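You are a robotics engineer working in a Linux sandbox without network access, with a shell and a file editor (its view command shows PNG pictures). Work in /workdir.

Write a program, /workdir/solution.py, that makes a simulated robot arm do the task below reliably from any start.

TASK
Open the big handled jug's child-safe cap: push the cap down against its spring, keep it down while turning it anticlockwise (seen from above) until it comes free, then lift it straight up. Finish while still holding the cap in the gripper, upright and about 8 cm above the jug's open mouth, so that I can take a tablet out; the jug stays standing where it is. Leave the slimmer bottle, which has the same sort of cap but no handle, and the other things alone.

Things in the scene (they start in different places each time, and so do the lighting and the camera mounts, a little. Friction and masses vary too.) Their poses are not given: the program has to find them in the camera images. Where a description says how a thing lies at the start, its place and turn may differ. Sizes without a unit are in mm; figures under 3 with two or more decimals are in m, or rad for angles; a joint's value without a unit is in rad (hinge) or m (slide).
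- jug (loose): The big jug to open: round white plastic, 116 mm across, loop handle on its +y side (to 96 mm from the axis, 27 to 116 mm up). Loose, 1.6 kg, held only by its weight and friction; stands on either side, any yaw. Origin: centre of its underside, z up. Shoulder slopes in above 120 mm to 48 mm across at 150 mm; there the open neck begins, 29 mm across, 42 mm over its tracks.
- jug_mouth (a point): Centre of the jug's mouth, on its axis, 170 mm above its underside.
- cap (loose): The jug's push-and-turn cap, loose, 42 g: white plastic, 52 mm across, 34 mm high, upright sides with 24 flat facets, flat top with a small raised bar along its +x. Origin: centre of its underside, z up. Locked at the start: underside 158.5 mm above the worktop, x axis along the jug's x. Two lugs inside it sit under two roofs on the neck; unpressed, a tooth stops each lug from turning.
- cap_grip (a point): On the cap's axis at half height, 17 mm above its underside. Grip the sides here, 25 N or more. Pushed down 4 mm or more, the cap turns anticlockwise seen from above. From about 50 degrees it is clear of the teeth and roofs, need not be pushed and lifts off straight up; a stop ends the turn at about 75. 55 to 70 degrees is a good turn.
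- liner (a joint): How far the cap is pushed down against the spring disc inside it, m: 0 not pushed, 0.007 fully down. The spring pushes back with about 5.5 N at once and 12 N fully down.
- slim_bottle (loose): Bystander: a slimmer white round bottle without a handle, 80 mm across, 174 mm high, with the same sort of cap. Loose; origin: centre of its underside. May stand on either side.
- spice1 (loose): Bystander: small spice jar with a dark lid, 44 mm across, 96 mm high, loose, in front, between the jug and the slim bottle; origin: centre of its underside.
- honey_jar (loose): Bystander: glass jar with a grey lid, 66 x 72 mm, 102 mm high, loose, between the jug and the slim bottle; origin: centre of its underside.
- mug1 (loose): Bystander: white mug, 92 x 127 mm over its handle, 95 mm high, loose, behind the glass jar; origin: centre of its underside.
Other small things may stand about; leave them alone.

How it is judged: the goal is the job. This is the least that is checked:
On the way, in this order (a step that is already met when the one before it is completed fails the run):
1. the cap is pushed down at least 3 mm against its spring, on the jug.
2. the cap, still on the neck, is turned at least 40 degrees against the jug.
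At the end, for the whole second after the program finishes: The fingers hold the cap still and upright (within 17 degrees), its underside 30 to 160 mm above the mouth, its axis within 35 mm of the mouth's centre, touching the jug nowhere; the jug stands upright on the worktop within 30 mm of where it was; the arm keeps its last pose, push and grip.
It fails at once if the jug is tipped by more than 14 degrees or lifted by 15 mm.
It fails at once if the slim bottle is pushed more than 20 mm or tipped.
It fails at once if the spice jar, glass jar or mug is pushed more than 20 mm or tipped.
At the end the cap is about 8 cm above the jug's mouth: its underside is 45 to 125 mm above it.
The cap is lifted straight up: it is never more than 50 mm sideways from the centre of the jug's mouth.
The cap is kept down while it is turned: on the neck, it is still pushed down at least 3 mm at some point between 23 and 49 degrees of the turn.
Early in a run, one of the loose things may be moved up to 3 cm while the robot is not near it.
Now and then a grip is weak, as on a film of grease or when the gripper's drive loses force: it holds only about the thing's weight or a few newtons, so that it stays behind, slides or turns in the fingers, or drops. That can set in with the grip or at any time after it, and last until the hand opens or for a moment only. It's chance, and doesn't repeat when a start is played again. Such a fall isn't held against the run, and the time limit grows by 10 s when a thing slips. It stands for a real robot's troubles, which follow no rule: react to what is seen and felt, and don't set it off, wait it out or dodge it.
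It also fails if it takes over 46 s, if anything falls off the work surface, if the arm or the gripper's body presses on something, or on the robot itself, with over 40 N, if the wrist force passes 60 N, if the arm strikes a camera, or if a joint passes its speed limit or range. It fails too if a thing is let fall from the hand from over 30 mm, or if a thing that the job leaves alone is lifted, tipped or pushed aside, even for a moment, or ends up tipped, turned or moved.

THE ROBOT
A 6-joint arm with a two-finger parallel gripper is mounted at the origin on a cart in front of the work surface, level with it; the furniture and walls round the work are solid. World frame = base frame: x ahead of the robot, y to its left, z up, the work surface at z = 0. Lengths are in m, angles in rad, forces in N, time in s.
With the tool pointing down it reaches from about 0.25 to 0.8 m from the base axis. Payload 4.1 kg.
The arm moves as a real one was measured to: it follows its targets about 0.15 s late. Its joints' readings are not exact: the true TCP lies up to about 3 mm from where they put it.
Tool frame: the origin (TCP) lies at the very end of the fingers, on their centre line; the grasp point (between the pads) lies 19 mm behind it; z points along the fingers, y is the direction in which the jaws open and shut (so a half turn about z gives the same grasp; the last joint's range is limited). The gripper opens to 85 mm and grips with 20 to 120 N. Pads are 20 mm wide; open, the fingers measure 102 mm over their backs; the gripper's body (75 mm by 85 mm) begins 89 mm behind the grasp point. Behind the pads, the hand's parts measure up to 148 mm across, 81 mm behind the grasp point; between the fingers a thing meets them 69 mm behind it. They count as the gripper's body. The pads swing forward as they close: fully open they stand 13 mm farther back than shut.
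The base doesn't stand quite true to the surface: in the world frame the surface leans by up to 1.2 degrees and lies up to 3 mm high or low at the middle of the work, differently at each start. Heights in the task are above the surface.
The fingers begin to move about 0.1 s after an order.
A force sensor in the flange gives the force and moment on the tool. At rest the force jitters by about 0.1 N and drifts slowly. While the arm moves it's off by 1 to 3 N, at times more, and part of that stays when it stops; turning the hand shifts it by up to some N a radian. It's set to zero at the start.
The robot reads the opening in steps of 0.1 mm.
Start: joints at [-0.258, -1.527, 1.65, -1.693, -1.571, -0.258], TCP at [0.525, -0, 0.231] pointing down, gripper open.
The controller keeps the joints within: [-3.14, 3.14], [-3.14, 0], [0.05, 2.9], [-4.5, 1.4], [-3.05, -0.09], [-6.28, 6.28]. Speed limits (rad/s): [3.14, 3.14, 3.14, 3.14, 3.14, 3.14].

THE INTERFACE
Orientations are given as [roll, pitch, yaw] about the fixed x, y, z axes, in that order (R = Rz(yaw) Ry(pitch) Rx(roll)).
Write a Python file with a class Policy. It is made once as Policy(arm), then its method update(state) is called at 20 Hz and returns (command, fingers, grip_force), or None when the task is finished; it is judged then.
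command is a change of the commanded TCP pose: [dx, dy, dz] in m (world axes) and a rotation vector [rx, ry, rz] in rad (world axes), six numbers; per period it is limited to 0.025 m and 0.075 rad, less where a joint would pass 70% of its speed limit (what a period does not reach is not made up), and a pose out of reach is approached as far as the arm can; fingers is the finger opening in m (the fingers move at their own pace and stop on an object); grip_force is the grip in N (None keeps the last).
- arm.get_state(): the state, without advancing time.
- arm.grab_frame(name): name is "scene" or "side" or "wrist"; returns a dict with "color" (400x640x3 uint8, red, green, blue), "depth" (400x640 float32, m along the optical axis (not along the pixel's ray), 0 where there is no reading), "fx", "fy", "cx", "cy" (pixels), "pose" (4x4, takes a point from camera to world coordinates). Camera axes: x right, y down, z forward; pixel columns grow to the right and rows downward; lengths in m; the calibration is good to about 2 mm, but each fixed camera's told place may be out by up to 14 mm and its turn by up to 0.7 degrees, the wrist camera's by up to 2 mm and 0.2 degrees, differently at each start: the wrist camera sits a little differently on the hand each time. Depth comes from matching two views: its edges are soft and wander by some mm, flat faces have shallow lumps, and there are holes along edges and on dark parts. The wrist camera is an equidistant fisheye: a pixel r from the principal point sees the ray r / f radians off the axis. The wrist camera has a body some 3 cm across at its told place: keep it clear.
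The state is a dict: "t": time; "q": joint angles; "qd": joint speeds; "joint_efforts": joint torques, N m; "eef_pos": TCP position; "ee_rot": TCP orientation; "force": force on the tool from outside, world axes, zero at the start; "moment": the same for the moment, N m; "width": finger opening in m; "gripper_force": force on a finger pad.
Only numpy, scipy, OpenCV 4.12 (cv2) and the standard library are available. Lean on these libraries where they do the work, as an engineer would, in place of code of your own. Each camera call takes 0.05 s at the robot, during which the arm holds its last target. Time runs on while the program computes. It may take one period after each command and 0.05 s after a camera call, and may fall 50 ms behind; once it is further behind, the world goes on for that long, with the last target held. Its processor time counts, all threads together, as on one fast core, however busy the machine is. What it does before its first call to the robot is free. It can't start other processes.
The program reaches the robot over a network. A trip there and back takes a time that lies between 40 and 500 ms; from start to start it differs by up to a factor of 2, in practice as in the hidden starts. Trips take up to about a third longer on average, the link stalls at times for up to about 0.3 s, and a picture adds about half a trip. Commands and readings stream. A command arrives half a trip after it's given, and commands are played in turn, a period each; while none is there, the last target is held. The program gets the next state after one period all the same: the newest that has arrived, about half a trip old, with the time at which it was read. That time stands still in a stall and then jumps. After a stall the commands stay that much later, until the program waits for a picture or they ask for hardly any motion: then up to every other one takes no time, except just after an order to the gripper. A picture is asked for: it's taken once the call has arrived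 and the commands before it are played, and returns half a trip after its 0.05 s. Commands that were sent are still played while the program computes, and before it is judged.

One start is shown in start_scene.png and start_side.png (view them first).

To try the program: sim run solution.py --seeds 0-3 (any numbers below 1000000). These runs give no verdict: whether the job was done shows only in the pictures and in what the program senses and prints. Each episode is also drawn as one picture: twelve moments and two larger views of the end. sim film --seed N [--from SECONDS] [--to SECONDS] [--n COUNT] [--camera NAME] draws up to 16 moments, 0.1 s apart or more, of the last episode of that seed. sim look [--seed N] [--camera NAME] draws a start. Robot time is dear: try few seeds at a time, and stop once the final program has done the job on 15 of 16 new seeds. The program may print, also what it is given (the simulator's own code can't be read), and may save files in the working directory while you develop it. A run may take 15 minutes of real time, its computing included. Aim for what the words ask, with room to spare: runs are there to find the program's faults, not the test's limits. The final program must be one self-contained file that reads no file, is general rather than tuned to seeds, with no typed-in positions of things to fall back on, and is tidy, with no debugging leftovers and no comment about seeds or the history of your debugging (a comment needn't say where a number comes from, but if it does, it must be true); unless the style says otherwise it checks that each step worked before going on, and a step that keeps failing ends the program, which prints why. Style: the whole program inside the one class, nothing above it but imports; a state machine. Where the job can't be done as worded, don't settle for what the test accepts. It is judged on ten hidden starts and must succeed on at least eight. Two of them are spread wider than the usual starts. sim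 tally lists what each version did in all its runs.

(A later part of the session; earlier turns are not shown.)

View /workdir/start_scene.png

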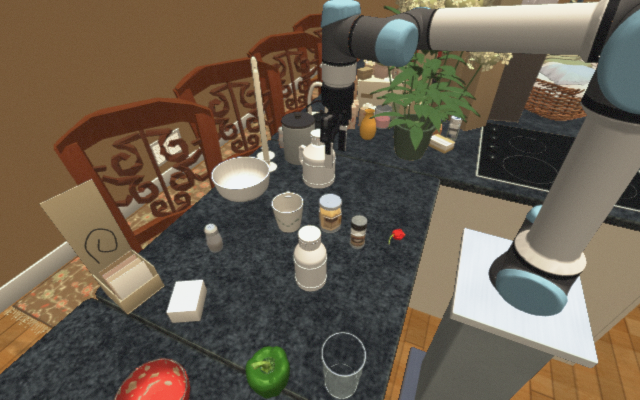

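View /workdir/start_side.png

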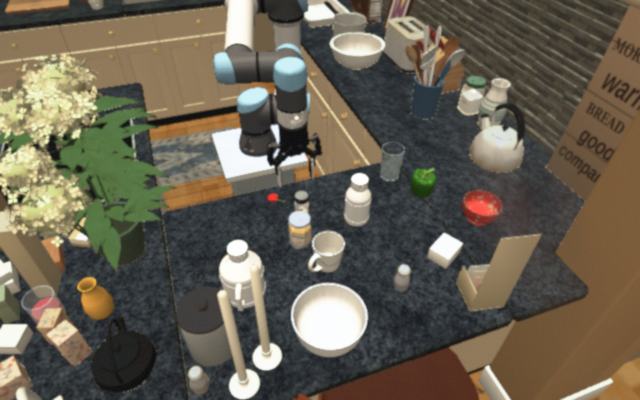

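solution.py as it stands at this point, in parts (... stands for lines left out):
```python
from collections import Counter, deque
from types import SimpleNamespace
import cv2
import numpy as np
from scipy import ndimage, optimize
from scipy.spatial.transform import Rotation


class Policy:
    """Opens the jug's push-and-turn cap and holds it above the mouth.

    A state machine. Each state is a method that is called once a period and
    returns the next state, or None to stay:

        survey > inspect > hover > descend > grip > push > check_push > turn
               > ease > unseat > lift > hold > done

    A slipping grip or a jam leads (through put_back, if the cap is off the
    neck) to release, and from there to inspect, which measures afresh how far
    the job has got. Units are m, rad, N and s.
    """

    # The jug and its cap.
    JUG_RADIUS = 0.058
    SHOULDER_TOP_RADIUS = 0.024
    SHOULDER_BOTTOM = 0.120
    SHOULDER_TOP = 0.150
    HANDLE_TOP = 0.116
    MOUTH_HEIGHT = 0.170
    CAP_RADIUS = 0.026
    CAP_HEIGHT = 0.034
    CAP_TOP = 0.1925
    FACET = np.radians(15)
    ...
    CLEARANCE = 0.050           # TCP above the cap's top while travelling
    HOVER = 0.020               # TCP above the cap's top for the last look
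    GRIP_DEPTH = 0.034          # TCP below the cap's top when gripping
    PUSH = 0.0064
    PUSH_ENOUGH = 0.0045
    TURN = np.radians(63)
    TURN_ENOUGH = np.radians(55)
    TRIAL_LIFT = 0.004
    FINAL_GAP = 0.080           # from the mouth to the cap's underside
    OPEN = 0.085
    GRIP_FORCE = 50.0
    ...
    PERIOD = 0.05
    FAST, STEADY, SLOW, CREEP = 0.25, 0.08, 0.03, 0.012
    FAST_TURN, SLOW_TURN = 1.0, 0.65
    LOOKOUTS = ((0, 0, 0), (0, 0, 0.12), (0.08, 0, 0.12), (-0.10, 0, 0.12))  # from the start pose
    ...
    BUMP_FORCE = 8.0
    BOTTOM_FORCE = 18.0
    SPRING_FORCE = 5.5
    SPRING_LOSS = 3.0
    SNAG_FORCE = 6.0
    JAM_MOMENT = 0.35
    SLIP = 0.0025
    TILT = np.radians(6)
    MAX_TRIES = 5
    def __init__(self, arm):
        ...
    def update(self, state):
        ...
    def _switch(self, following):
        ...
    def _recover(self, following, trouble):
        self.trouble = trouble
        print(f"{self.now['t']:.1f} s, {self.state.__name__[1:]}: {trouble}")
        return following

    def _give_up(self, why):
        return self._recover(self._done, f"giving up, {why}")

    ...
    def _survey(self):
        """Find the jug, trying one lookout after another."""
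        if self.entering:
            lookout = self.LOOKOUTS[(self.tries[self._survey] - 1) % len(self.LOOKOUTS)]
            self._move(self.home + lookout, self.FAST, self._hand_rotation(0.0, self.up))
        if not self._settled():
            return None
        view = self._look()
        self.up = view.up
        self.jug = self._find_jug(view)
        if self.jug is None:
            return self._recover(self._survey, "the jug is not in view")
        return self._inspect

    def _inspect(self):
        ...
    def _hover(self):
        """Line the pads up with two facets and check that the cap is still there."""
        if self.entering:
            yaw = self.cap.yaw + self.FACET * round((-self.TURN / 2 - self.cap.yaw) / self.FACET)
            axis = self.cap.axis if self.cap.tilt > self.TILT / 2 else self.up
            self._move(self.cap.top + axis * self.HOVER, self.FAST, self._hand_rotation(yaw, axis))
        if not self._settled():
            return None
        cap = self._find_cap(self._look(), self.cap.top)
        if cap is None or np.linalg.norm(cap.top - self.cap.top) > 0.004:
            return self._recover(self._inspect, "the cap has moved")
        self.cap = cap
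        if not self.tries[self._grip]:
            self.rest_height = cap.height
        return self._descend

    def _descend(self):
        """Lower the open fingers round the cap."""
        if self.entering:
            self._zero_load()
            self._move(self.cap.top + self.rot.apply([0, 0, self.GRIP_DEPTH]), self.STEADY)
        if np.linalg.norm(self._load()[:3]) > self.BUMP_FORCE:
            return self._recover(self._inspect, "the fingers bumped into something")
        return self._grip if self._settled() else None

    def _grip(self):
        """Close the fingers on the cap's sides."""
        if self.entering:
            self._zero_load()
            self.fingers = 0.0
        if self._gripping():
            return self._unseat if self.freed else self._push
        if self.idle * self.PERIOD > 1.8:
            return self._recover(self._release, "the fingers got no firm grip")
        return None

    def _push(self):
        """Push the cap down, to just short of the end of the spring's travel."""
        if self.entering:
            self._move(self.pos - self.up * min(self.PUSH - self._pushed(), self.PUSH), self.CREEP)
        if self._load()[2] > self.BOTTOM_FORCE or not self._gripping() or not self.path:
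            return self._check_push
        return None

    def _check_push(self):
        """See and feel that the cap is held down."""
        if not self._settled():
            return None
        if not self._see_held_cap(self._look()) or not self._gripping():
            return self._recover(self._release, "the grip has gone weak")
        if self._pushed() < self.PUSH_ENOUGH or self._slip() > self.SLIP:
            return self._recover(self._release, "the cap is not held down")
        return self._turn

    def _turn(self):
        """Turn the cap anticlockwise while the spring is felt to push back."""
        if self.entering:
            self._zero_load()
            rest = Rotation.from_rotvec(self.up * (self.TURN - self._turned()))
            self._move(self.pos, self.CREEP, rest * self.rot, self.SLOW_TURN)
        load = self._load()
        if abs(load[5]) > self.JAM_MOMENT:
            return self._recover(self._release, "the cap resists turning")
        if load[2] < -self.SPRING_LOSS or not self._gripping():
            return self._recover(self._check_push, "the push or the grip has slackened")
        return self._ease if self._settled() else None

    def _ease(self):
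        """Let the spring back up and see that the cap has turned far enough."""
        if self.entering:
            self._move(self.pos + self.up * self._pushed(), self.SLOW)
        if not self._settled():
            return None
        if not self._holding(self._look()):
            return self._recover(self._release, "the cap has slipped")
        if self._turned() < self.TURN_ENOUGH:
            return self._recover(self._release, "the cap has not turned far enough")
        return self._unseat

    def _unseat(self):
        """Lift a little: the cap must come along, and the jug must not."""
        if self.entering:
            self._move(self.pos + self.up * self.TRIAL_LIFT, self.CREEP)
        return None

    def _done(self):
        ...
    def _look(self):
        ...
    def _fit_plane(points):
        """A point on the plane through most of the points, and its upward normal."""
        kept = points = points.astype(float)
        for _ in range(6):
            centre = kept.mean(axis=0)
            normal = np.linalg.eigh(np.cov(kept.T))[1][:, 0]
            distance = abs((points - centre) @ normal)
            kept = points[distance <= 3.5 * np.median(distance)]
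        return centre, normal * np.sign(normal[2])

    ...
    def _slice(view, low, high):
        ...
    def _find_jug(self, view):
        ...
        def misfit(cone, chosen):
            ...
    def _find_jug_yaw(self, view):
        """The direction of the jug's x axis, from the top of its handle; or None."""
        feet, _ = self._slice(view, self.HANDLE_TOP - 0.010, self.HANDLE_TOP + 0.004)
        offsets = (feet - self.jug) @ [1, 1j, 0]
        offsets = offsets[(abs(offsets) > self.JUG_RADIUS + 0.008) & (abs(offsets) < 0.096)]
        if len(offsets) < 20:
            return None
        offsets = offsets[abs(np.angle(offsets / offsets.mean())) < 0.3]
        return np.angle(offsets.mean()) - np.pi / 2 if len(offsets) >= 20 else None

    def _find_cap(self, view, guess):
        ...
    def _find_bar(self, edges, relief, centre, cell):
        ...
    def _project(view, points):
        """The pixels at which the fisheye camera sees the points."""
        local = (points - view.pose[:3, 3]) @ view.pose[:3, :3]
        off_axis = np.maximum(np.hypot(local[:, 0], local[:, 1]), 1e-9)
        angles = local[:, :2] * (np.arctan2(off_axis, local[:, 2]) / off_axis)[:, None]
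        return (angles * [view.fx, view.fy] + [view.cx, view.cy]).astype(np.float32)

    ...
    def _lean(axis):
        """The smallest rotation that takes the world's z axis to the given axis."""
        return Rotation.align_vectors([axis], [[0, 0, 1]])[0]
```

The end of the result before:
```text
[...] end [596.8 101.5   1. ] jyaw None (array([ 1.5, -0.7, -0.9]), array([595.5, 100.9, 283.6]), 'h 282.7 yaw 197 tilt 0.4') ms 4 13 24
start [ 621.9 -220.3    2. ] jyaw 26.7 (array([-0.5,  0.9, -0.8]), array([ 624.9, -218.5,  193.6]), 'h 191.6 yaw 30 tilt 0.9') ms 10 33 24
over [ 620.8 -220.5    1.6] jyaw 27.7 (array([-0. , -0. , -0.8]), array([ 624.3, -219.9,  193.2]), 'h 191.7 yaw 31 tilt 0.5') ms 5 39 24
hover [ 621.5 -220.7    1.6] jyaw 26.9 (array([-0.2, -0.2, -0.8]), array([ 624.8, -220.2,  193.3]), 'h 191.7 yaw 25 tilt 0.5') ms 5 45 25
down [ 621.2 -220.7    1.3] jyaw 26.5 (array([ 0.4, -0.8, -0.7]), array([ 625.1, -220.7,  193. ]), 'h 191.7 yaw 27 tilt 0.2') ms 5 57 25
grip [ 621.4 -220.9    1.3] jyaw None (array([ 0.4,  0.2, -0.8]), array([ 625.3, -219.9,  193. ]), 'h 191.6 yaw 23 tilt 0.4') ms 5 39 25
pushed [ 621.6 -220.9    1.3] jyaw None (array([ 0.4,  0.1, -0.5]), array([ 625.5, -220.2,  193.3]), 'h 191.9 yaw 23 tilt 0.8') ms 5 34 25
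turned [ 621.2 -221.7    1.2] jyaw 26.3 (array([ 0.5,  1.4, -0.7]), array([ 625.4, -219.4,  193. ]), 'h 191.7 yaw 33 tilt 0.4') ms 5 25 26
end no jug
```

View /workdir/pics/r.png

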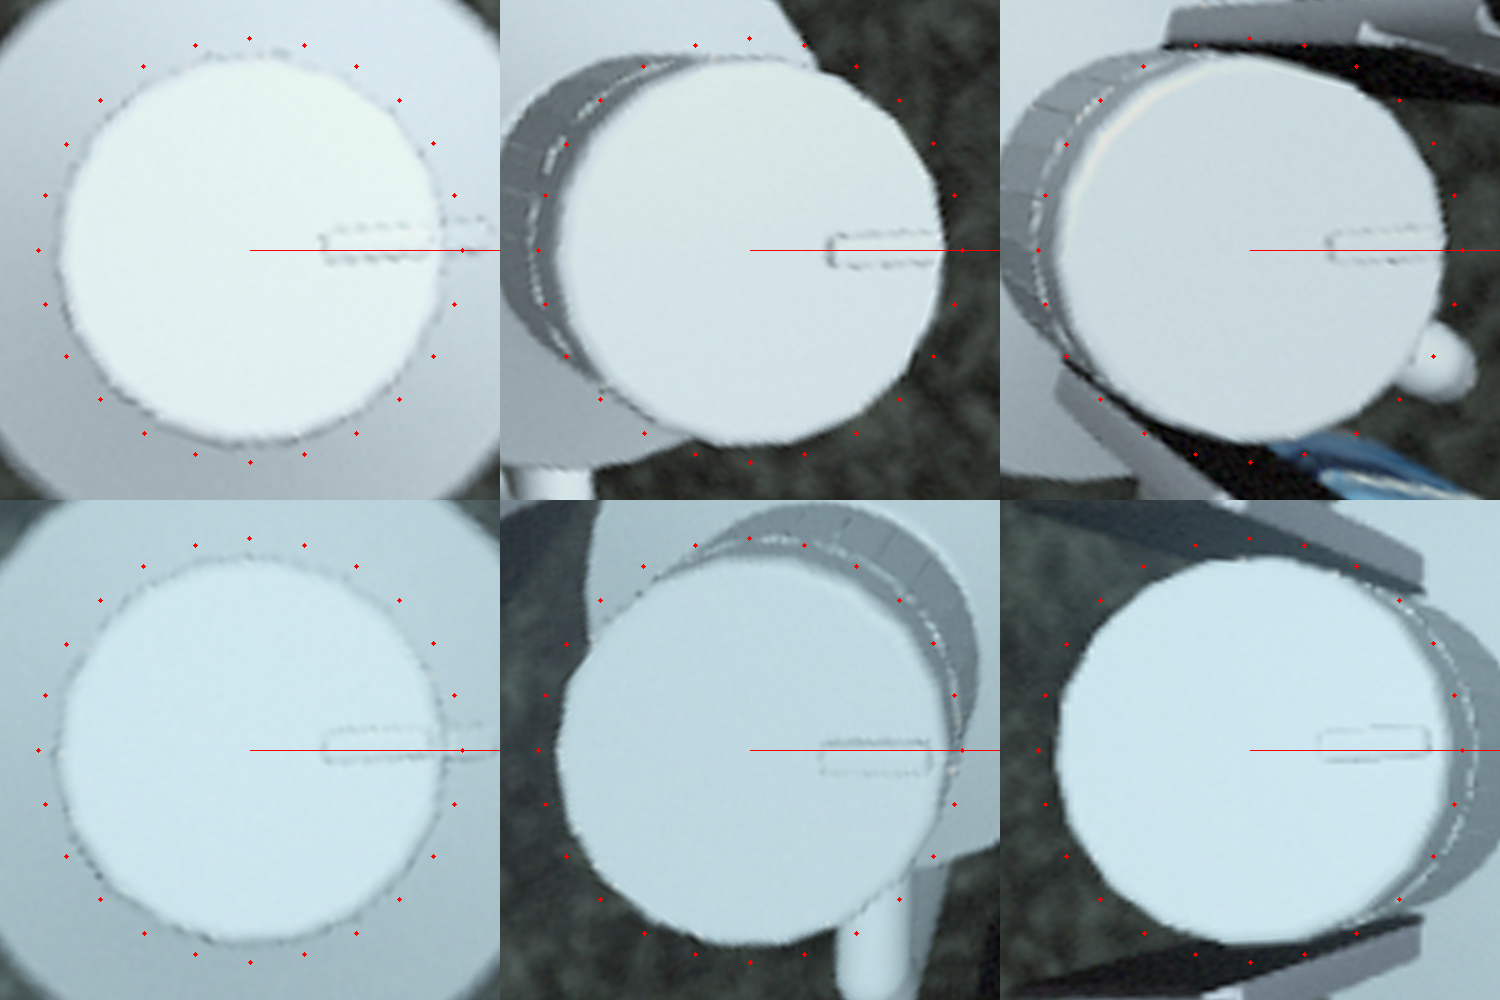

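```bash
cd /workdir; cat > solution.py <<'E'
from collections import Counter, deque
from types import SimpleNamespace

import cv2
import numpy as np
from scipy import ndimage, optimize
from scipy.spatial.transform import Rotation


class Policy:
    """Opens the jug's push-and-turn cap and holds it above the mouth.

    A state machine. Each state is a method that is called once a period and
    returns the next state, or None to stay:

        survey > inspect > hover > descend > grip > push > check_push > turn
               > ease > unseat > lift > hold > done

    A slipping grip or a jam leads (through put_back, if the cap is raised) to
    release and from there to inspect, which measures afresh how far the job
    has got. Units are m, rad, N and s.
    """

    # The jug and its cap.
    JUG_RADIUS = 0.058
    SHOULDER_TOP_RADIUS = 0.024
    SHOULDER_BOTTOM = 0.120
    SHOULDER_TOP = 0.150
    HANDLE_TOP = 0.116
    HANDLE_REACH = 0.096
    MOUTH_HEIGHT = 0.170
    CAP_RADIUS = 0.026
    CAP_HEIGHT = 0.034
    CAP_TOP = 0.1925
    FACET = np.radians(15)
    BAR_SPAN = (0.011, 0.021)   # the stretch of the cap's radius in which its bar is sought
    BAR_WIDTH = 0.004

    # The job.
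    CLEARANCE = 0.050           # TCP above the cap's top while travelling
    HOVER = 0.020               # TCP above the cap's top for the last look
    GRIP_DEPTH = 0.034          # TCP below the cap's top when gripping
    PUSH = 0.0065
    PUSH_ENOUGH = 0.0045
    TURN = np.radians(63)
    TURN_ENOUGH = np.radians(55)
    TRIAL_LIFT = 0.004
    FINAL_GAP = 0.080           # from the mouth to the cap's underside
    OPEN = 0.085
    GRIP_FORCE = 50.0

    # Motion. Speeds are peak values; lookouts are offsets from the start pose.
    PERIOD = 0.05
    ARM_LAG = 0.15
    FAST, STEADY, SLOW, CREEP = 0.25, 0.07, 0.025, 0.012
    FAST_TURN, SLOW_TURN = 1.0, 0.65
    LOOKOUTS = ((0, 0, 0), (0, 0, 0.12), (0.08, 0, 0.12), (-0.10, 0, 0.12))

    # What counts as trouble.
    BUMP_FORCE = 8.0
    BOTTOM_FORCE = 18.0
    SPRING_FORCE = 5.5
    SPRING_LOSS = 3.0
    SNAG_FORCE = 8.0
    JAM_MOMENT = 0.35
    SLIP = 0.002
    TILT = np.radians(5)
    MAX_TRIES = 6
    PATIENCE = 4.0

    def __init__(self, arm):
        cv2.setNumThreads(1)
        self.arm = arm
        self.now = arm.get_state()
        self.home = np.array(self.now["eef_pos"])
        self.pos = self.home.copy()             # commanded TCP pose
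        self.rot = Rotation.from_euler("xyz", self.now["ee_rot"])
        self.path = deque()                     # poses still to be commanded
        self.fingers = self.OPEN
        self.wrenches = deque(maxlen=3)         # the latest force and moment readings
        self.tare = np.zeros(6)
        self.idle = 0.0                         # time since the last order
        self.stale = 0                          # periods without a new reading
        self.link_delay = 0.5                   # upper bound, lowered as pictures are timed

        self.rays = None                        # each pixel's ray, at unit depth
        self.mount = None                       # the wrist camera's pose in the tool frame
        self.up = np.array([0.0, 0.0, 1.0])     # the worktop's normal
        self.jug = None                         # centre of the jug's underside
        self.jug_yaw = None
        self.cap = None                         # the cap as last seen
        self.gripped = None                     # the cap as seen when the fingers had closed
        self.rest_height = None                 # height of the untouched cap's top
        self.push_load = None                   # the load when the turn began
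        self.hold_since = None                  # the cap as first seen at the final height

        self.state = self._survey
        self.entering = True
        self.tries = Counter([self.state])
        self.trouble = ""

    def update(self, state):
        self.stale = self.stale + 1 if state["t"] <= self.now["t"] else 0
        self.now = state
        if self.stale > 1:                      # the link stalls: don't move blind
            return np.zeros(6), self.fingers, self.GRIP_FORCE
        self.wrenches.append(np.r_[state["force"], state["moment"]])

        following = self.state()
        if following is None and self.idle > self.PATIENCE:
            following = self._give_up("the arm or the fingers do not reach their target")
        self.entering = following is not None
        if self.entering:
            self._switch(following)
        if self.state == self._done:
            return None
        return self._next_command(), self.fingers, self.GRIP_FORCE

    def _switch(self, following):
        self.tries[following] += 1
        if self.tries[following] > self.MAX_TRIES:
            following = self._give_up(f"{self.MAX_TRIES} tries have failed: {self.trouble}")
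        self.state = following
        self.path.clear()
        self.idle = 0.0

    def _recover(self, following, trouble):
        self.trouble = trouble
        print(f"{self.now['t']:.1f} s, {self.state.__name__[1:]}: {trouble}")
        return following

    def _give_up(self, why):
        return self._recover(self._done, f"giving up, {why}")

    # ------------------------------------------------------------------ states

    def _survey(self):
        """Find the jug, trying one lookout after another."""
        if self.entering:
            lookout = self.LOOKOUTS[(self.tries[self._survey] - 1) % len(self.LOOKOUTS)]
            self._move(self.home + lookout, self.FAST, self._hand_rotation(0.0, self.up))
        if not self._settled():
            return None
        view = self._look()
        self.up, self.jug = view.up, self._find_jug(view)
        if self.jug is None:
            return self._recover(self._survey, "the jug is not in view")
        return self._inspect

    def _inspect(self):
        """With the camera straight above, measure the jug, its handle and the cap."""
        if self.entering:
            rot = self._hand_rotation(-self.TURN / 2, self.up)
            above = self.jug + self.up * (self.CAP_TOP + self.CLEARANCE)
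            rise = (above - self.pos) @ self.up
            if rise > self.CLEARANCE - self.HOVER:
                self._move(self.pos + self.up * rise, self.FAST)
            self._move(above - rot.apply([*self.mount[:2, 3], 0.0]), self.FAST, rot)
        if not self._settled():
            return None
        view = self._look()
        expected = self.jug
        self.up, self.jug = view.up, self._find_jug(view)
        if self.jug is None:
            return self._recover(self._survey, "the jug is not under the camera")
        if np.linalg.norm(self.jug - expected) > 0.015:
            return self._recover(self._inspect, "the jug has moved")
        self.jug_yaw = self._find_jug_yaw(view)
        if self.jug_yaw is None:
            return self._recover(self._survey, "no handle is to be seen")
        self.cap = self._find_cap(view, self.jug + self.up * self.CAP_TOP)
        if self.cap is None:
            return self._recover(self._inspect, "no cap is to be seen on the jug")
        return self._hover

    def _hover(self):
        """Line the pads up with two facets and check that the cap is still there."""
        if self.entering:
            facet = self.cap.yaw + self.FACET / 2
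            yaw = facet + self.FACET * round((-self.TURN / 2 - facet) / self.FACET)
            axis = self.cap.axis if self.cap.tilt > self.TILT / 2 else self.up
            self._move(self.cap.top + axis * self.HOVER, self.FAST, self._hand_rotation(yaw, axis))
        if not self._settled():
            return None
        cap = self._find_cap(self._look(), self.cap.top)
        if cap is None or np.linalg.norm(cap.top - self.cap.top) > 0.003:
            return self._recover(self._inspect, "the cap has moved")
        self.cap = cap
        if not self.tries[self._grip]:
            self.rest_height = cap.height
        return self._descend

    def _descend(self):
        """Lower the open fingers round the cap."""
        if self.entering:
            self._zero_load()
            self._move(self.cap.top + self.rot.apply([0, 0, self.GRIP_DEPTH]), self.STEADY)
        if np.linalg.norm(self._load()[:3]) > self.BUMP_FORCE:
            return self._recover(self._inspect, "the fingers bumped into something")
        return self._grip if self._settled() else None

    def _grip(self):
        """Close the fingers on the cap's sides and note how it sits between them."""
        if self.entering:
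            self._zero_load()
            self.fingers = 0.0
        if not self._waited(0.4):
            return None
        if not self._gripping():
            return self._recover(self._release, "no firm grip") if self._waited(1.0) else None
        if not self._see_cap_in_hand(self._look()):
            return self._recover(self._release, "the cap is not between the fingers")
        self.gripped = self.cap
        loose = self._turned() >= self.TURN_ENOUGH or self._pushed() < -self.SLIP
        return self._unseat if loose else self._push

    def _push(self):
        """Push the cap down, to just short of the end of the spring's travel."""
        if self.entering:
            self._move(self.pos - self.up * (self.PUSH - self._pushed()), self.CREEP)
        if not self.path or self._load()[2] > self.BOTTOM_FORCE or not self._gripping():
            return self._check_push
        return None

    def _check_push(self):
        """See and feel that the cap is held down."""
        if not self._settled():
            return None
        if not self._holding(self._look()):
            return self._recover(self._release, "the grip slips")
        if self._pushed() < self.PUSH_ENOUGH or self._load()[2] < self.SPRING_FORCE:
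            return self._recover(self._release, "the cap is not held down")
        return self._turn

    def _turn(self):
        """Turn the cap anticlockwise for as long as the spring is felt to push back."""
        if self.entering:
            self.push_load = self._load()
            angle = np.clip(self.TURN - self._turned(), 0.0, self.TURN)
            rot = Rotation.from_rotvec(self.up * angle) * self.rot
            self._move(self.pos, self.CREEP, rot, self.SLOW_TURN)
        change = self._load() - self.push_load
        if change[2] < -self.SPRING_LOSS or not self._gripping():
            return self._recover(self._check_push, "the push or the grip has slackened")
        if change[5] < -self.JAM_MOMENT:
            return self._recover(self._ease, "the cap resists turning")
        return self._ease if self._settled() else None

    def _ease(self):
        """Let the spring back up and see that the cap has turned far enough."""
        if self.entering:
            self._move(self.pos + self.up * self._pushed(), self.SLOW)
        if not self._settled():
            return None
        if not self._holding(self._look()):
            return self._recover(self._put_back, "the grip slips")
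        if self._turned() < self.TURN_ENOUGH:
            return self._recover(self._release, "the cap has not turned far enough")
        return self._unseat

    def _unseat(self):
        """Lift a little: the cap must come along, and the jug must not."""
        if self.entering:
            self._move(self.pos + self.up * self.TRIAL_LIFT, self.CREEP)
        if self._load()[2] < -self.SNAG_FORCE:
            return self._recover(self._put_back, "the cap is caught on the neck")
        if not self._settled():
            return None
        if not self._holding(self._look()):
            return self._recover(self._put_back, "the grip slips")
        return self._lift

    def _lift(self):
        """Raise the cap along the jug's axis, setting it upright if it was gripped askew."""
        if self.entering:
            rise = self.FINAL_GAP - self._gap()
            upright = Rotation.align_vectors(self.up, self.rot.apply([0, 0, -1]))[0] * self.rot
            self._move(self.pos + self.up * rise, self.STEADY, upright)
        if self._load()[2] < -self.SNAG_FORCE:
            return self._recover(self._put_back, "the cap is caught on the neck")
        if not self._gripping():
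            return self._recover(self._put_back, "the grip slips")
        return self._hold if self._settled() else None

    def _hold(self):
        """Look twice, a moment apart: the cap must hang still above the mouth."""
        if not self._gripping():
            return self._recover(self._put_back, "the grip slips")
        if not (self.entering or self._waited(0.1)):
            return None
        view = self._look()
        if not self._holding(view):
            return self._recover(self._put_back, "the grip slips")
        if self.entering:
            self.hold_since = self.cap
            return None
        if abs(self.cap.depth - self.hold_since.depth) > self.SLIP / 4:
            return self._recover(self._put_back, "the cap creeps in the fingers")
        _, jug = self._fit_jug(view, self.jug)
        if jug is None:
            return self._give_up("the jug is not seen standing under the cap")
        aside = np.linalg.norm(np.cross(self.cap.top - jug, self.up))
        print(f"{self.now['t']:.1f} s, done: the cap is held {1000 * self._gap():.0f} mm above "
              f"the mouth, {1000 * aside:.0f} mm from the jug's axis")
        return self._done

    def _put_back(self):
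        """Set the cap down on the neck, so that the fingers can let go of it."""
        if self.now["width"] < 1.5 * self.CAP_RADIUS:
            return self._recover(self._release, "the cap has left the fingers")
        if self.entering:
            view = self._look()
            self._see_cap_in_hand(view)
            seated = self.jug + self.up * (max(self.rest_height, self.gripped.height) - self.cap.depth)
            self._move(self.pos + self.up * min((seated - self.pos) @ self.up, 0.0), self.STEADY)
        return self._release if self._settled() or self._load()[2] > self.BUMP_FORCE else None

    def _release(self):
        """Let the spring back up, lest it throw the cap, and open the fingers."""
        if self.entering:
            self._move(self.pos + self.up * max(self._pushed(), 0.0), self.SLOW)
        if self._waited(0.0):
            self.fingers = self.OPEN
        return self._inspect if self.now["width"] > self.OPEN - 0.005 else None

    def _done(self):
        """The end state, in which update ends the program."""

    # ------------------------------------------------------------------ checks

    def _load(self):
        """Force and moment on the tool, beyond what was read with the hand free."""
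        return np.mean(self.wrenches, axis=0) - self.tare

    def _zero_load(self):
        self.tare = np.mean(self.wrenches, axis=0)

    def _gripping(self):
        """The pads press firmly on something as wide as the cap."""
        return (abs(self.now["width"] - 2 * self.CAP_RADIUS) < 0.008
                and self.now["gripper_force"] > self.GRIP_FORCE / 2)

    def _see_cap_in_hand(self, view):
        cap = self._find_cap(view, view.hand[:3] @ [0, 0, -self.GRIP_DEPTH, 1])
        self.cap = cap or self.cap
        return cap is not None

    def _holding(self, view):
        """The cap is firmly held and has neither slid nor tipped in the fingers."""
        return (self._see_cap_in_hand(view) and self._gripping()
                and abs(self.cap.depth - self.gripped.depth) < self.SLIP
                and -self.cap.axis @ view.hand[:3, 2] > np.cos(self.TILT))

    def _pushed(self):
        return self.rest_height - self.cap.height

    def _turned(self):
        """The cap's turn against the jug; with its two lugs, half turns make no difference."""
        if not self.tries[self._turn]:
            return 0.0
        return (self.cap.yaw - self.jug_yaw + np.pi / 4) % np.pi - np.pi / 4

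    def _gap(self):
        return self.cap.height - self.CAP_HEIGHT - self.MOUTH_HEIGHT

    # ------------------------------------------------------------------ motion

    def _move(self, pos, speed, rot=None, turn_speed=FAST_TURN):
        """Add a straight move with a soft start and stop to the path."""
        from_pos, from_rot = self.path[-1] if self.path else (self.pos, self.rot)
        shift = pos - from_pos
        turn = np.zeros(3) if rot is None else (rot * from_rot.inv()).as_rotvec()
        duration = 1.5 * max(np.linalg.norm(shift) / speed, np.linalg.norm(turn) / turn_speed)
        for u in np.linspace(0, 1, int(duration / self.PERIOD) + 2)[1:]:
            share = u * u * (3 - 2 * u)
            self.path.append((from_pos + share * shift, Rotation.from_rotvec(share * turn) * from_rot))
        self.idle = 0.0

    def _next_command(self):
        if not self.path:
            self.idle += self.PERIOD
            return np.zeros(6)
        pos, rot = self.path.popleft()
        command = np.r_[pos - self.pos, (rot * self.rot.inv()).as_rotvec()]
        self.pos, self.rot = pos, rot
        return command

    def _waited(self, seconds):
        """The readings date from at least this long after the last order took effect."""
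        return not self.path and self.idle >= self.ARM_LAG + self.link_delay + seconds

    def _settled(self):
        return (self._waited(0.0) and np.abs(self.now["qd"]).max() < 0.015
                and np.linalg.norm(self.now["eef_pos"] - self.pos) < 0.005)

    def _hand_rotation(self, yaw, axis):
        """The hand pointing down along the axis."""
        return self._lean(axis) * Rotation.from_euler("xyz", [np.pi, 0, yaw])

    @staticmethod
    def _lean(axis):
        """The smallest rotation that takes the world's z axis to the given axis."""
        return Rotation.align_vectors(axis, [0, 0, 1])[0]

    # -------------------------------------------------------------- perception

    def _look(self):
        """Take a wrist picture; add each pixel's place and its height above the worktop."""
        view = SimpleNamespace(**self.arm.grab_frame("wrist"))
        took = self.arm.get_state()["t"] - self.now["t"]
        self.link_delay = min(self.link_delay, max(took, 2 * self.PERIOD))
        if self.rays is None:
            self._learn_camera(view)
        view.hand = view.pose @ np.linalg.inv(self.mount)
        depth = np.where(view.depth > 0, view.depth, np.nan)
        view.points = cv2.transform(self.rays * depth[..., None], view.pose[:3])
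        sample = view.points[::4, ::4]
        near = np.linalg.norm(sample[..., :2] - view.pose[:2, 3], axis=2) < 0.3
        centre, view.up = self._fit_plane(sample[near & (abs(sample[..., 2]) < 0.02)])
        view.height = cv2.transform(view.points, np.r_[view.up, -centre @ view.up][None])
        return view

    def _learn_camera(self, view):
        rows, cols = np.indices(view.depth.shape)
        x, y = (cols - view.cx) / view.fx, (rows - view.cy) / view.fy
        angle = np.maximum(np.hypot(x, y), 1e-9)
        spread = np.tan(angle) / angle
        self.rays = np.dstack([x * spread, y * spread, np.ones_like(x)]).astype(np.float32)
        hand = np.eye(4)
        hand[:3, :3] = Rotation.from_euler("xyz", self.now["ee_rot"]).as_matrix()
        hand[:3, 3] = self.now["eef_pos"]
        self.mount = np.linalg.inv(hand) @ view.pose

    @staticmethod
    def _project(view, points):
        """The pixels at which the fisheye camera sees the points."""
        local = (points - view.pose[:3, 3]) @ view.pose[:3, :3]
        off_axis = np.maximum(np.hypot(local[:, 0], local[:, 1]), 1e-9)
        angles = local[:, :2] * (np.arctan2(off_axis, local[:, 2]) / off_axis)[:, None]
        return (angles * [view.fx, view.fy] + [view.cx, view.cy]).astype(np.float32)

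    @staticmethod
    def _fit_plane(points):
        """A point on the plane through most of the points, and its upward normal."""
        kept = points = points.astype(float)
        for _ in range(6):
            centre = kept.mean(axis=0)
            normal = np.linalg.eigh(np.cov(kept.T))[1][:, 0]
            distance = abs((points - centre) @ normal)
            kept = points[distance <= 3.5 * np.median(distance)]
        return centre, normal * np.sign(normal[2])

    @staticmethod
    def _feet(view, chosen):
        """The places on the worktop under the chosen pixels."""
        return view.points[chosen] - np.outer(view.height[chosen], view.up)

    def _find_jug(self, view):
        """Of all things as tall as the jug, the one that has its shoulder; or None."""
        tall = (view.height > self.MOUTH_HEIGHT - 0.01) & (view.height < self.CAP_TOP + 0.03)
        _, labels, stats, _ = cv2.connectedComponentsWithStats(tall.astype(np.uint8))
        fits = [self._fit_jug(view, np.median(self._feet(view, labels == label), axis=0))
                for label in 1 + np.flatnonzero(stats[1:, cv2.CC_STAT_AREA] > 200)]
        return max(fits, key=lambda fit: fit[0], default=(0.0, None))[1]

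    def _fit_jug(self, view, guess):
        """Fit the shoulder's cone: a score and the centre of the jug's underside, or 0 and None."""
        band = (view.height > self.SHOULDER_BOTTOM + 0.003) & (view.height < self.SHOULDER_TOP - 0.005)
        feet = self._feet(view, band)
        near = np.flatnonzero(np.linalg.norm(feet - guess, axis=1) < self.JUG_RADIUS + 0.015)[::2]
        if len(near) < 100:
            return 0.0, None
        feet = feet[near, :2]
        radii = np.interp(view.height[band][near], [self.SHOULDER_BOTTOM, self.SHOULDER_TOP],
                          [self.JUG_RADIUS, self.SHOULDER_TOP_RADIUS])
        fit = optimize.least_squares(
            lambda cone: np.linalg.norm(feet - cone[:2], axis=1) - radii - cone[2],
            [*guess[:2], 0.0], loss="cauchy", f_scale=0.002, x_scale=0.01, max_nfev=30)
        centre, oversize, on_cone = fit.x[:2], fit.x[2], abs(fit.fun) < 0.003
        rim = feet[on_cone & (radii > 0.75 * self.JUG_RADIUS)] - centre
        sectors = np.histogram(np.arctan2(rim[:, 1], rim[:, 0]), 24, (-np.pi, np.pi))[0]
        score = np.mean(sectors >= 3) * on_cone.mean()
        if score < 0.3 or abs(oversize) > 0.007:
            return 0.0, None
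        return score, np.r_[centre, guess[2]]

    def _find_jug_yaw(self, view):
        """The direction of the jug's x axis, from the top of its handle; or None."""
        band = (view.height > self.HANDLE_TOP - 0.009) & (view.height < self.HANDLE_TOP + 0.004)
        offsets = (self._feet(view, band) - self.jug) @ [1, 1j, 0]
        offsets = offsets[(abs(offsets) > self.JUG_RADIUS + 0.006) & (abs(offsets) < self.HANDLE_REACH)]
        if len(offsets) >= 20:
            offsets = offsets[abs(np.angle(offsets / offsets.mean())) < 0.3]
        return np.angle(offsets.mean()) - np.pi / 2 if len(offsets) >= 20 else None

    def _find_cap(self, view, guess):
        """Measure the cap that has the centre of its top near the guess; or None.

        Gives that centre (top), its height above the worktop, its depth behind
        the TCP, and the cap's axis, tilt and yaw.
        """
        offsets = view.points - guess.astype(np.float32)
        core = (np.hypot(offsets[..., 0], offsets[..., 1]) < 0.017) & (abs(offsets[..., 2]) < 0.035)
        if core.sum() < 300:
            return None
        centre, axis = self._fit_plane(view.points[core])
        if axis[2] < 0.8:
            return None

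        # Redraw the picture to scale, on the plane of the cap's top.
        cell = 0.0005
        y, x = np.mgrid[-90:91, -90:91] * cell
        grid = centre + self._lean(axis).apply(np.c_[x.ravel(), y.ravel(), np.zeros(x.size)])
        pixels = self._project(view, grid).reshape(*x.shape, 2)
        relief = (cv2.remap(view.points, pixels, None, cv2.INTER_NEAREST) - centre) @ axis
        grey = cv2.remap(view.color, pixels, None, cv2.INTER_LINEAR).mean(axis=2)
        flat = abs(relief) < 0.003

        # Depth places the disc roughly; its outline in the colour picture places it finely.
        radius = np.hypot(*np.mgrid[-55:56, -55:56]) - self.CAP_RADIUS / cell
        filled = cv2.filter2D(flat.astype(float), -1, (radius < 0) / np.sum(radius < 0),
                              borderType=cv2.BORDER_CONSTANT)
        if filled.max() < 0.75:
            return None
        edges = np.sqrt(ndimage.gaussian_gradient_magnitude(grey, 0.7))
        outline = np.max([cv2.filter2D(edges, -1, np.exp(-(radius + inset) ** 2))
                          for inset in range(5)], axis=0)
        spot = np.argmax(outline * (filled > filled.max() - 0.04))
        top = grid[spot]
        return SimpleNamespace(
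            top=top,
            height=np.median(view.height[core] + (top - view.points[core]) @ view.up),
            depth=(view.hand[:3, 3] - top) @ view.hand[:3, 2],
            axis=axis,
            tilt=np.arccos(min(axis @ view.up, 1.0)),
            yaw=self._find_bar(grey, np.where(flat, relief, 0.0), np.unravel_index(spot, x.shape), cell))

    def _find_bar(self, grey, relief, centre, cell):
        """The direction of the bar on the cap's top: a raised strip between two dark lines."""
        angles = np.radians(np.arange(360))

        def spokes(image, aside):
            places = np.outer(np.exp(1j * angles), np.linspace(*self.BAR_SPAN, 21) + 1j * aside) / cell
            return ndimage.map_coordinates(
                image, [centre[0] + places.imag, centre[1] + places.real], order=1).mean(axis=1)

        def contrast(signal, least_noise):
            signal = signal - ndimage.median_filter(signal, 91, mode="wrap")
            return signal / max(np.percentile(abs(signal), 75), least_noise)

        dark = np.sqrt(np.maximum(ndimage.gaussian_laplace(grey, 1.2), 0.0))
        lines = spokes(dark, self.BAR_WIDTH / 2) + spokes(dark, -self.BAR_WIDTH / 2)
        raised = spokes(ndimage.gaussian_filter(relief, 3.0), 0.0)
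        return angles[np.argmax(contrast(lines, 0.05) + contrast(raised, 5e-5))]
E
cat > mkdev.sh <<'E'
#!/bin/bash
# dev.py = solution.py + a logging subclass (+ optional fault injection)
cat solution.py devtail.py ${1:-/dev/null} > dev.py
E
chmod +x mkdev.sh
cat > devtail.py <<'E'


import pickle
Base=Policy
class Spy:
    def __init__(s,a): s.a=a; s.fr=[]; s.p=None
    def get_state(s): return s.a.get_state()
    def grab_frame(s,n):
        f=s.a.grab_frame(n); s.fr.append((s.p.state.__name__,f)); return f
class Policy(Base):
    def __init__(s,arm):
        s.spy=Spy(arm); s.spy.p=s; super().__init__(s.spy); s.log=[]; s.ld=[]
    def update(s,st):
        a=s.state; r=super().update(st); s.log.append((a.__name__,s.pos.copy(),st)); s.ld.append(s._load())
        if s.entering and s.stale<2:
            c=s.cap; L=np.array(s.ld); s.ld=[]; o='%5.1f %-11s'%(st['t'],a.__name__)
            if a.__name__ in('_survey','_inspect') and s.jug is not None: o+=' jug %s'%(s.jug*1e3).round(1)
            if c and s.jug_yaw is not None: o+=' top %s h %.1f d %.1f tilt %.1f turn %.0f'%((c.top[:2]*1e3).round(1),c.height*1e3,c.depth*1e3,np.degrees(c.tilt),(np.degrees(c.yaw-s.jug_yaw)+180)%360-180)
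            print(o+' Fz %.1f..%.1f Fxy %.1f Mz %.2f..%.2f w %.1f g %.0f'%(L[:,2].min(),L[:,2].max(),np.hypot(L[:,0],L[:,1]).max(),L[:,5].min(),L[:,5].max(),st['width']*1e3,st['gripper_force']))
        if r is None:
            fn='/workdir/data/run_%d.pkl'%(abs(s.log[0][2]['qd'][0])*1e9); pickle.dump((s.spy.fr,s.log),open(fn,'wb')); print(fn,'link %.2f'%s.link_delay)
        return r
E
OMP_NUM_THREADS=1 python3 off.py | cut -c1-190 | sed 's/array//g'; ./mkdev.sh; sim run dev.py --seeds 0-3
```

```text
data/start_257116.pkl [594.9 101.9   0.2] jyaw 132.3 (([-0. ,  0.7, -0.2]), ([594.4, 100.9, 192.5]), 'h 192.3 yaw 131 tilt 0.6') ms 19 38 28
data/start_257969.pkl [ 526.5 -230.6   -5. ] jyaw 244.8 (([0.6, 1.8, 0.9]), ([ 523.5, -229.5,  188.4]), 'h 193.5 yaw 243 tilt 0.6') ms 12 46 25
data/start_267031.pkl [487.8  76.    2.9] jyaw 257.5 None ms 12 37 10
data/start_297784.pkl [ 622.  -220.1    1.9] jyaw 26.6 (([-0.6,  1.3, -0.7]), ([ 624.9, -218. ,  193.6]), 'h 191.7 yaw 22 tilt 1.0') ms 9 39 25
start [594.9 101.9   0.1] jyaw 132.5 (([ 0.1,  0.7, -0.2]), ([594.5, 101. , 192.4]), 'h 192.3 yaw 132 tilt 0.3') ms 13 36 25
over [594.9 104.2   1. ] jyaw 132.0 (([ 0.1, -0.1, -0.3]), ([594.3, 102.3, 193.2]), 'h 192.2 yaw 131 tilt 0.5') ms 4 13 25
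hover [594.7 103.9   0.9] jyaw 133.3 (([ 0.4, -0.1, -0.2]), ([594.4, 102.1, 193.2]), 'h 192.3 yaw 132 tilt 0.9') ms 4 11 25
down [595.2 104.1   0.8] jyaw 135.1 (([ 0.4,  0.2, -0.2]), ([595. , 102.6, 193.1]), 'h 192.3 yaw 133 tilt 0.4') ms 5 30 27
grip [594.9 104.    0.7] jyaw 133.5 (([ 0.1, -1.2, -0.6]), ([594.4, 101.1, 192.7]), 'h 191.9 yaw 132 tilt 0.3') ms 5 13 27
pushed [594.8 104.    0.7] jyaw 133.5 (([ 0.5, -1.3, -7.3]), ([594.7, 101. , 185.9]), 'h 185.2 yaw 133 tilt 0.2') ms 5 15 27
turned [596.8 102.2   0.7] jyaw 131.7 (([ 0.4,  0.8, -7.3]), ([596.4, 101.4, 185.9]), 'h 185.2 yaw 194 tilt 0.3') ms 5 10 27
end [596.8 101.5   1. ] jyaw None (([ 1.5, -0.7, -0.9]), ([595.5, 100.9, 283.6]), 'h 282.7 yaw 195 tilt 0.4') ms 5 16 27
start [ 622.  -220.2    2. ] jyaw 26.8 (([-0.6,  0.9, -0.8]), ([ 624.9, -218.5,  193.6]), 'h 191.6 yaw 24 tilt 0.9') ms 11 35 26
over [ 620.9 -220.5    1.6] jyaw 27.6 (([-0. ,  0. , -0.8]), ([ 624.3, -219.8,  193.2]), 'h 191.7 yaw 28 tilt 0.5') ms 5 49 26
hover [ 621.5 -220.7    1.6] jyaw 26.9 (([-0.2, -0.2, -0.8]), ([ 624.8, -220.3,  193.3]), 'h 191.7 yaw 29 tilt 0.5') ms 5 49 26
down [ 621.3 -220.7    1.3] jyaw 26.5 (([ 0.4, -0.3, -0.7]), ([ 625.2, -220.3,  193. ]), 'h 191.7 yaw 30 tilt 0.2') ms 5 68 28
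grip [ 621.4 -220.9    1.3] jyaw None (([ 0.4,  0.2, -0.8]), ([ 625.3, -219.9,  193. ]), 'h 191.6 yaw 27 tilt 0.4') ms 6 39 27
pushed [ 621.6 -221.     1.3] jyaw None (([ 0.4,  0.1, -0.5]), ([ 625.5, -220.2,  193.3]), 'h 191.9 yaw 27 tilt 0.8') ms 5 40 27
turned [ 621.2 -221.7    1.2] jyaw 26.3 (([ 0.5,  1.4, -0.7]), ([ 625.3, -219.4,  193. ]), 'h 191.7 yaw 29 tilt 0.4') ms 5 27 26
end no jug
seed 0: ran (23.47 s, 0.05 s of it while the program computed)
  peaks (forces smoothed over 0.04 s; joint_speed as a share of its limit): {'wrist_N': 13.89, 'joint_speed': 0.36}
  printed:
      0.7 _survey     jug [488.1  76.    2.9] Fz -0.1..0.1 Fxy 0.2 Mz -0.00..0.00 w 85.0 g 0
      2.3 _inspect    jug [488.6  78.    2.9] top [488.6  76.1] h 192.9 d -49.6 tilt 0.9 turn -1 Fz -1.0..0.3 Fxy 3.5 Mz -0.04..0.00 w 85.0 g 0
      3.4 _hover      top [488.4  75.5] h 192.8 d -20.1 tilt 0.3 turn -2 Fz -0.6..0.6 Fxy 4.6 Mz -0.04..-0.03 w 85.0 g 0
      5.1 _descend    top [488.4  75.5] h 192.8 d -20.1 tilt 0.3 turn -2 Fz 0.0..0.8 Fxy 0.8 Mz -0.01..0.00 w 85.0 g 0
    6.5 s, grip: no firm grip
      6.5 _grip       top [488.4  75.5] h 192.8 d -20.1 tilt 0.3 turn -2 Fz 0.0..4.9 Fxy 2.3 Mz -0.01..0.00 w 52.1 g 2
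      7.3 _release    top [488.4  75.5] h 192.8 d -20.1 tilt 0.3 turn -2 Fz 0.1..0.3 Fxy 2.0 Mz -0.01..-0.00 w 84.0 g 0
      8.8 _inspect    jug [488.7  78.1   2.9] top [487.7  74.6] h 193.0 d -49.6 tilt 0.8 turn -1 Fz -1.5..0.6 Fxy 1.7 Mz -0.01..0.00 w 85.0 g 0
      9.9 _hover      top [487.4  74.5] h 192.8 d -20.1 tilt 0.3 turn -2 Fz -0.4..0.8 Fxy 1.5 Mz -0.01..0.00 w 85.0 g 0
     11.7 _descend    top [487.4  74.5] h 192.8 d -20.1 tilt 0.3 turn -2 Fz -0.6..0.6 Fxy 0.9 Mz -0.01..0.00 w 85.0 g 0
     12.5 _grip       top [487.4  73.2] h 192.1 d 32.7 tilt 0.2 turn -5 Fz -0.3..5.8 Fxy 6.7 Mz -0.01..0.00 w 49.1 g 53
     13.5 _push       top [487.4  73.2] h 192.1 d 32.7 tilt 0.2 turn -5 Fz 4.7..10.6 Fxy 6.6 Mz -0.01..0.01 w 49.1 g 54
     13.8 _check_push top [487.6  73.5] h 187.0 d 32.7 tilt 0.4 turn -5 Fz 11.1..12.0 Fxy 6.9 Mz 0.00..0.01 w 49.1 g 54
     16.9 _turn       top [487.6  73.5] h 187.0 d 32.7 tilt 0.4 turn -5 Fz 10.1..12.1 Fxy 7.0 Mz -0.09..0.03 w 49.1 g 54
     17.7 _ease       top [489.4  73.2] h 192.3 d 32.7 tilt 0.2 turn 57 Fz 4.4..10.3 Fxy 6.9 Mz 0.02..0.06 w 49.1 g 53
     18.9 _unseat     top [488.9  73.3] h 195.6 d 32.6 tilt 0.2 turn 57 Fz -1.4..4.4 Fxy 7.1 Mz 0.06..0.07 w 49.1 g 53
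     21.3 _lift       top [488.9  73.3] h 195.6 d 32.6 tilt 0.2 turn 57 Fz -1.8..-0.9 Fxy 7.6 Mz 0.06..0.07 w 49.1 g 53
    21.9 s, done: the cap is held 80 mm above the mouth, 0 mm from the jug's axis
     21.9 _hold       top [488.8  72.4] h 284.2 d 32.7 tilt 0.4 turn 58 Fz -1.2..-1.0 Fxy 7.4 Mz 0.06..0.07 w 49.1 g 53
    /workdir/data/run_565493.pkl link 0.16
seed 1: ran (16.36 s, 0.12 s of it while the program computed)
  peaks (forces smoothed over 0.04 s; joint_speed as a share of its limit): {'wrist_N': 10.93, 'joint_speed': 0.2}
  printed:
      0.7 _survey     jug [ 622.  -220.5    2. ] Fz -0.2..0.0 Fxy 0.2 Mz -0.00..0.00 w 85.0 g 0
      2.3 _inspect    jug [ 621.1 -220.4    1.7] top [ 624.1 -219.7] h 191.6 d -51.2 tilt 0.8 turn -1 Fz -0.6..0.9 Fxy 2.1 Mz -0.03..0.01 w 85.0 g 0
      3.5 _hover      top [ 624.9 -220.4] h 191.6 d -19.9 tilt 0.5 turn 1 Fz -0.6..0.7 Fxy 3.5 Mz -0.04..-0.02 w 85.0 g 0
      5.2 _descend    top [ 624.9 -220.4] h 191.6 d -19.9 tilt 0.5 turn 1 Fz -0.3..0.8 Fxy 0.9 Mz -0.00..0.01 w 85.0 g 0
      5.9 _grip       top [ 625.4 -220.7] h 191.5 d 33.0 tilt 0.4 turn 3 Fz -0.0..5.4 Fxy 1.8 Mz -0.00..0.01 w 48.9 g 55
      6.8 _push       top [ 625.4 -220.7] h 191.5 d 33.0 tilt 0.4 turn 3 Fz 5.2..9.2 Fxy 3.0 Mz -0.01..0.00 w 48.9 g 55
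      7.1 _check_push top [ 625.4 -220.4] h 185.7 d 33.0 tilt 0.2 turn 1 Fz 9.5..10.5 Fxy 3.4 Mz -0.01..0.00 w 48.9 g 55
     10.1 _turn       top [ 625.4 -220.4] h 185.7 d 33.0 tilt 0.2 turn 1 Fz 9.7..10.8 Fxy 4.6 Mz -0.04..0.03 w 48.9 g 55
     10.9 _ease       top [ 625.2 -220.4] h 191.1 d 32.9 tilt 0.3 turn 63 Fz 4.8..10.3 Fxy 5.7 Mz 0.02..0.05 w 48.9 g 55
     11.9 _unseat     top [ 624.9 -220.1] h 194.3 d 32.9 tilt 0.4 turn 63 Fz -1.5..4.7 Fxy 5.9 Mz 0.05..0.06 w 48.9 g 54
     14.4 _lift       top [ 624.9 -220.1] h 194.3 d 32.9 tilt 0.4 turn 63 Fz -1.7..-0.8 Fxy 5.2 Mz 0.05..0.07 w 48.9 g 54
    14.9 s, done: the cap is held 80 mm above the mouth, 1 mm from the jug's axis
     14.9 _hold       top [ 626.6 -219.9] h 283.6 d 32.9 tilt 0.3 turn 63 Fz -1.5..-1.3 Fxy 4.6 Mz 0.05..0.06 w 48.9 g 54
    /workdir/data/run_337947.pkl link 0.13
seed 2: ran (16.91 s, 0.11 s of it while the program computed)
  peaks (forces smoothed over 0.04 s; joint_speed as a share of its limit): {'wrist_N': 10.96, 'joint_speed': 0.44}
  printed:
      0.7 _survey     jug [5.949e+02 1.022e+02 2.000e-01] Fz -0.1..0.1 Fxy 0.2 Mz -0.00..0.00 w 85.0 g 0
      2.2 _inspect    jug [595.  104.3   1. ] top [594.4 102.5] h 192.3 d -49.4 tilt 0.1 turn 0 Fz -1.5..0.2 Fxy 2.3 Mz -0.00..0.01 w 85.0 g 0
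      3.4 _hover      top [594.7 102.3] h 192.3 d -20.1 tilt 0.3 turn 1 Fz -0.6..0.4 Fxy 1.8 Mz -0.01..0.01 w 85.0 g 0
      5.2 _descend    top [594.7 102.3] h 192.3 d -20.1 tilt 0.3 turn 1 Fz -0.5..0.4 Fxy 0.6 Mz -0.00..0.01 w 85.0 g 0
      5.9 _grip       top [594.5 101.1] h 192.0 d 33.1 tilt 0.1 turn 1 Fz -0.1..5.1 Fxy 1.4 Mz -0.01..0.00 w 49.3 g 53
      6.9 _push       top [594.5 101.1] h 192.0 d 33.1 tilt 0.1 turn 1 Fz 4.9..9.3 Fxy 2.4 Mz -0.01..0.02 w 49.3 g 54
      7.3 _check_push top [594.5 101.3] h 186.4 d 33.1 tilt 0.1 turn 1 Fz 9.7..10.5 Fxy 3.4 Mz 0.01..0.01 w 49.3 g 54
     10.3 _turn       top [594.5 101.3] h 186.4 d 33.1 tilt 0.1 turn 1 Fz 9.5..10.8 Fxy 3.5 Mz -0.05..0.01 w 49.3 g 54
     11.1 _ease       top [596.2 100.9] h 191.9 d 33.1 tilt 0.1 turn 62 Fz 4.9..9.9 Fxy 2.6 Mz -0.04..-0.00 w 49.3 g 53
     12.2 _unseat     top [595.7 101.1] h 195.1 d 33.1 tilt 0.2 turn 62 Fz -1.2..4.7 Fxy 2.6 Mz -0.01..0.01 w 49.3 g 53
     14.8 _lift       top [595.7 101.1] h 195.1 d 33.1 tilt 0.2 turn 62 Fz -1.5..-0.9 Fxy 2.2 Mz -0.00..0.02 w 49.3 g 53
    15.4 s, done: the cap is held 80 mm above the mouth, 2 mm from the jug's axis
     15.4 _hold       top [595.4 100.3] h 283.9 d 33.1 tilt 0.2 turn 62 Fz -1.3..-1.2 Fxy 2.1 Mz 0.01..0.01 w 49.3 g 53
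    /workdir/data/run_206600.pkl link 0.16
seed 3: ran (16.71 s, 0.11 s of it while the program computed)
  peaks (forces smoothed over 0.04 s; joint_speed as a share of its limit): {'wrist_N': 11.14, 'joint_speed': 0.2}
  printed:
      0.7 _survey     jug [ 527.2 -229.9   -5. ] Fz -0.1..0.1 Fxy 0.2 Mz -0.01..0.01 w 85.0 g 0
      2.5 _inspect    jug [ 525.4 -227.8   -5.9] top [ 522.  -228.6] h 193.7 d -49.7 tilt 0.7 turn 0 Fz -0.7..0.3 Fxy 1.2 Mz -0.01..0.00 w 85.0 g 0
      3.7 _hover      top [ 521.8 -228.8] h 193.6 d -19.6 tilt 0.6 turn -1 Fz -0.6..-0.2 Fxy 1.5 Mz -0.01..0.01 w 85.0 g 0
      5.4 _descend    top [ 521.8 -228.8] h 193.6 d -19.6 tilt 0.6 turn -1 Fz -0.1..0.8 Fxy 0.8 Mz -0.00..0.01 w 85.0 g 0
      6.1 _grip       top [ 521.5 -230. ] h 193.4 d 33.5 tilt 0.3 turn -3 Fz -0.3..5.0 Fxy 1.5 Mz -0.00..0.01 w 49.1 g 54
      7.1 _push       top [ 521.5 -230. ] h 193.4 d 33.5 tilt 0.3 turn -3 Fz 4.9..9.4 Fxy 2.5 Mz -0.00..0.01 w 49.1 g 54
      7.3 _check_push top [ 521.6 -230.1] h 187.7 d 33.6 tilt 0.2 turn -3 Fz 9.7..10.4 Fxy 3.2 Mz 0.01..0.01 w 49.1 g 55
     10.5 _turn       top [ 521.6 -230.1] h 187.7 d 33.6 tilt 0.2 turn -3 Fz 9.9..10.8 Fxy 3.1 Mz -0.04..0.02 w 49.1 g 55
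     11.2 _ease       top [ 523.1 -230.2] h 193.4 d 33.6 tilt 0.1 turn 60 Fz 4.8..10.2 Fxy 1.6 Mz -0.03..-0.00 w 49.1 g 54
     12.2 _unseat     top [ 522.7 -229.4] h 196.6 d 33.5 tilt 0.2 turn 59 Fz -1.5..4.6 Fxy 1.3 Mz -0.01..0.01 w 49.1 g 54
     14.7 _lift       top [ 522.7 -229.4] h 196.6 d 33.5 tilt 0.2 turn 59 Fz -1.8..-0.7 Fxy 1.9 Mz -0.00..0.01 w 49.1 g 54
    15.2 s, done: the cap is held 81 mm above the mouth, 1 mm from the jug's axis
     15.2 _hold       top [ 521.2 -229.8] h 284.5 d 33.6 tilt 0.2 turn 59 Fz -1.4..-1.3 Fxy 1.7 Mz -0.00..0.01 w 49.1 g 54
    /workdir/data/run_610889.pkl link 0.15
seed 0 drawn, picture: /workdir/pics/film_10_0.png
seed 1 drawn, picture: /workdir/pics/film_10_1.png
seed 2 drawn, picture: /workdir/pics/film_10_2.png
seed 3 drawn, picture: /workdir/pics/film_10_3.png
4 run
```

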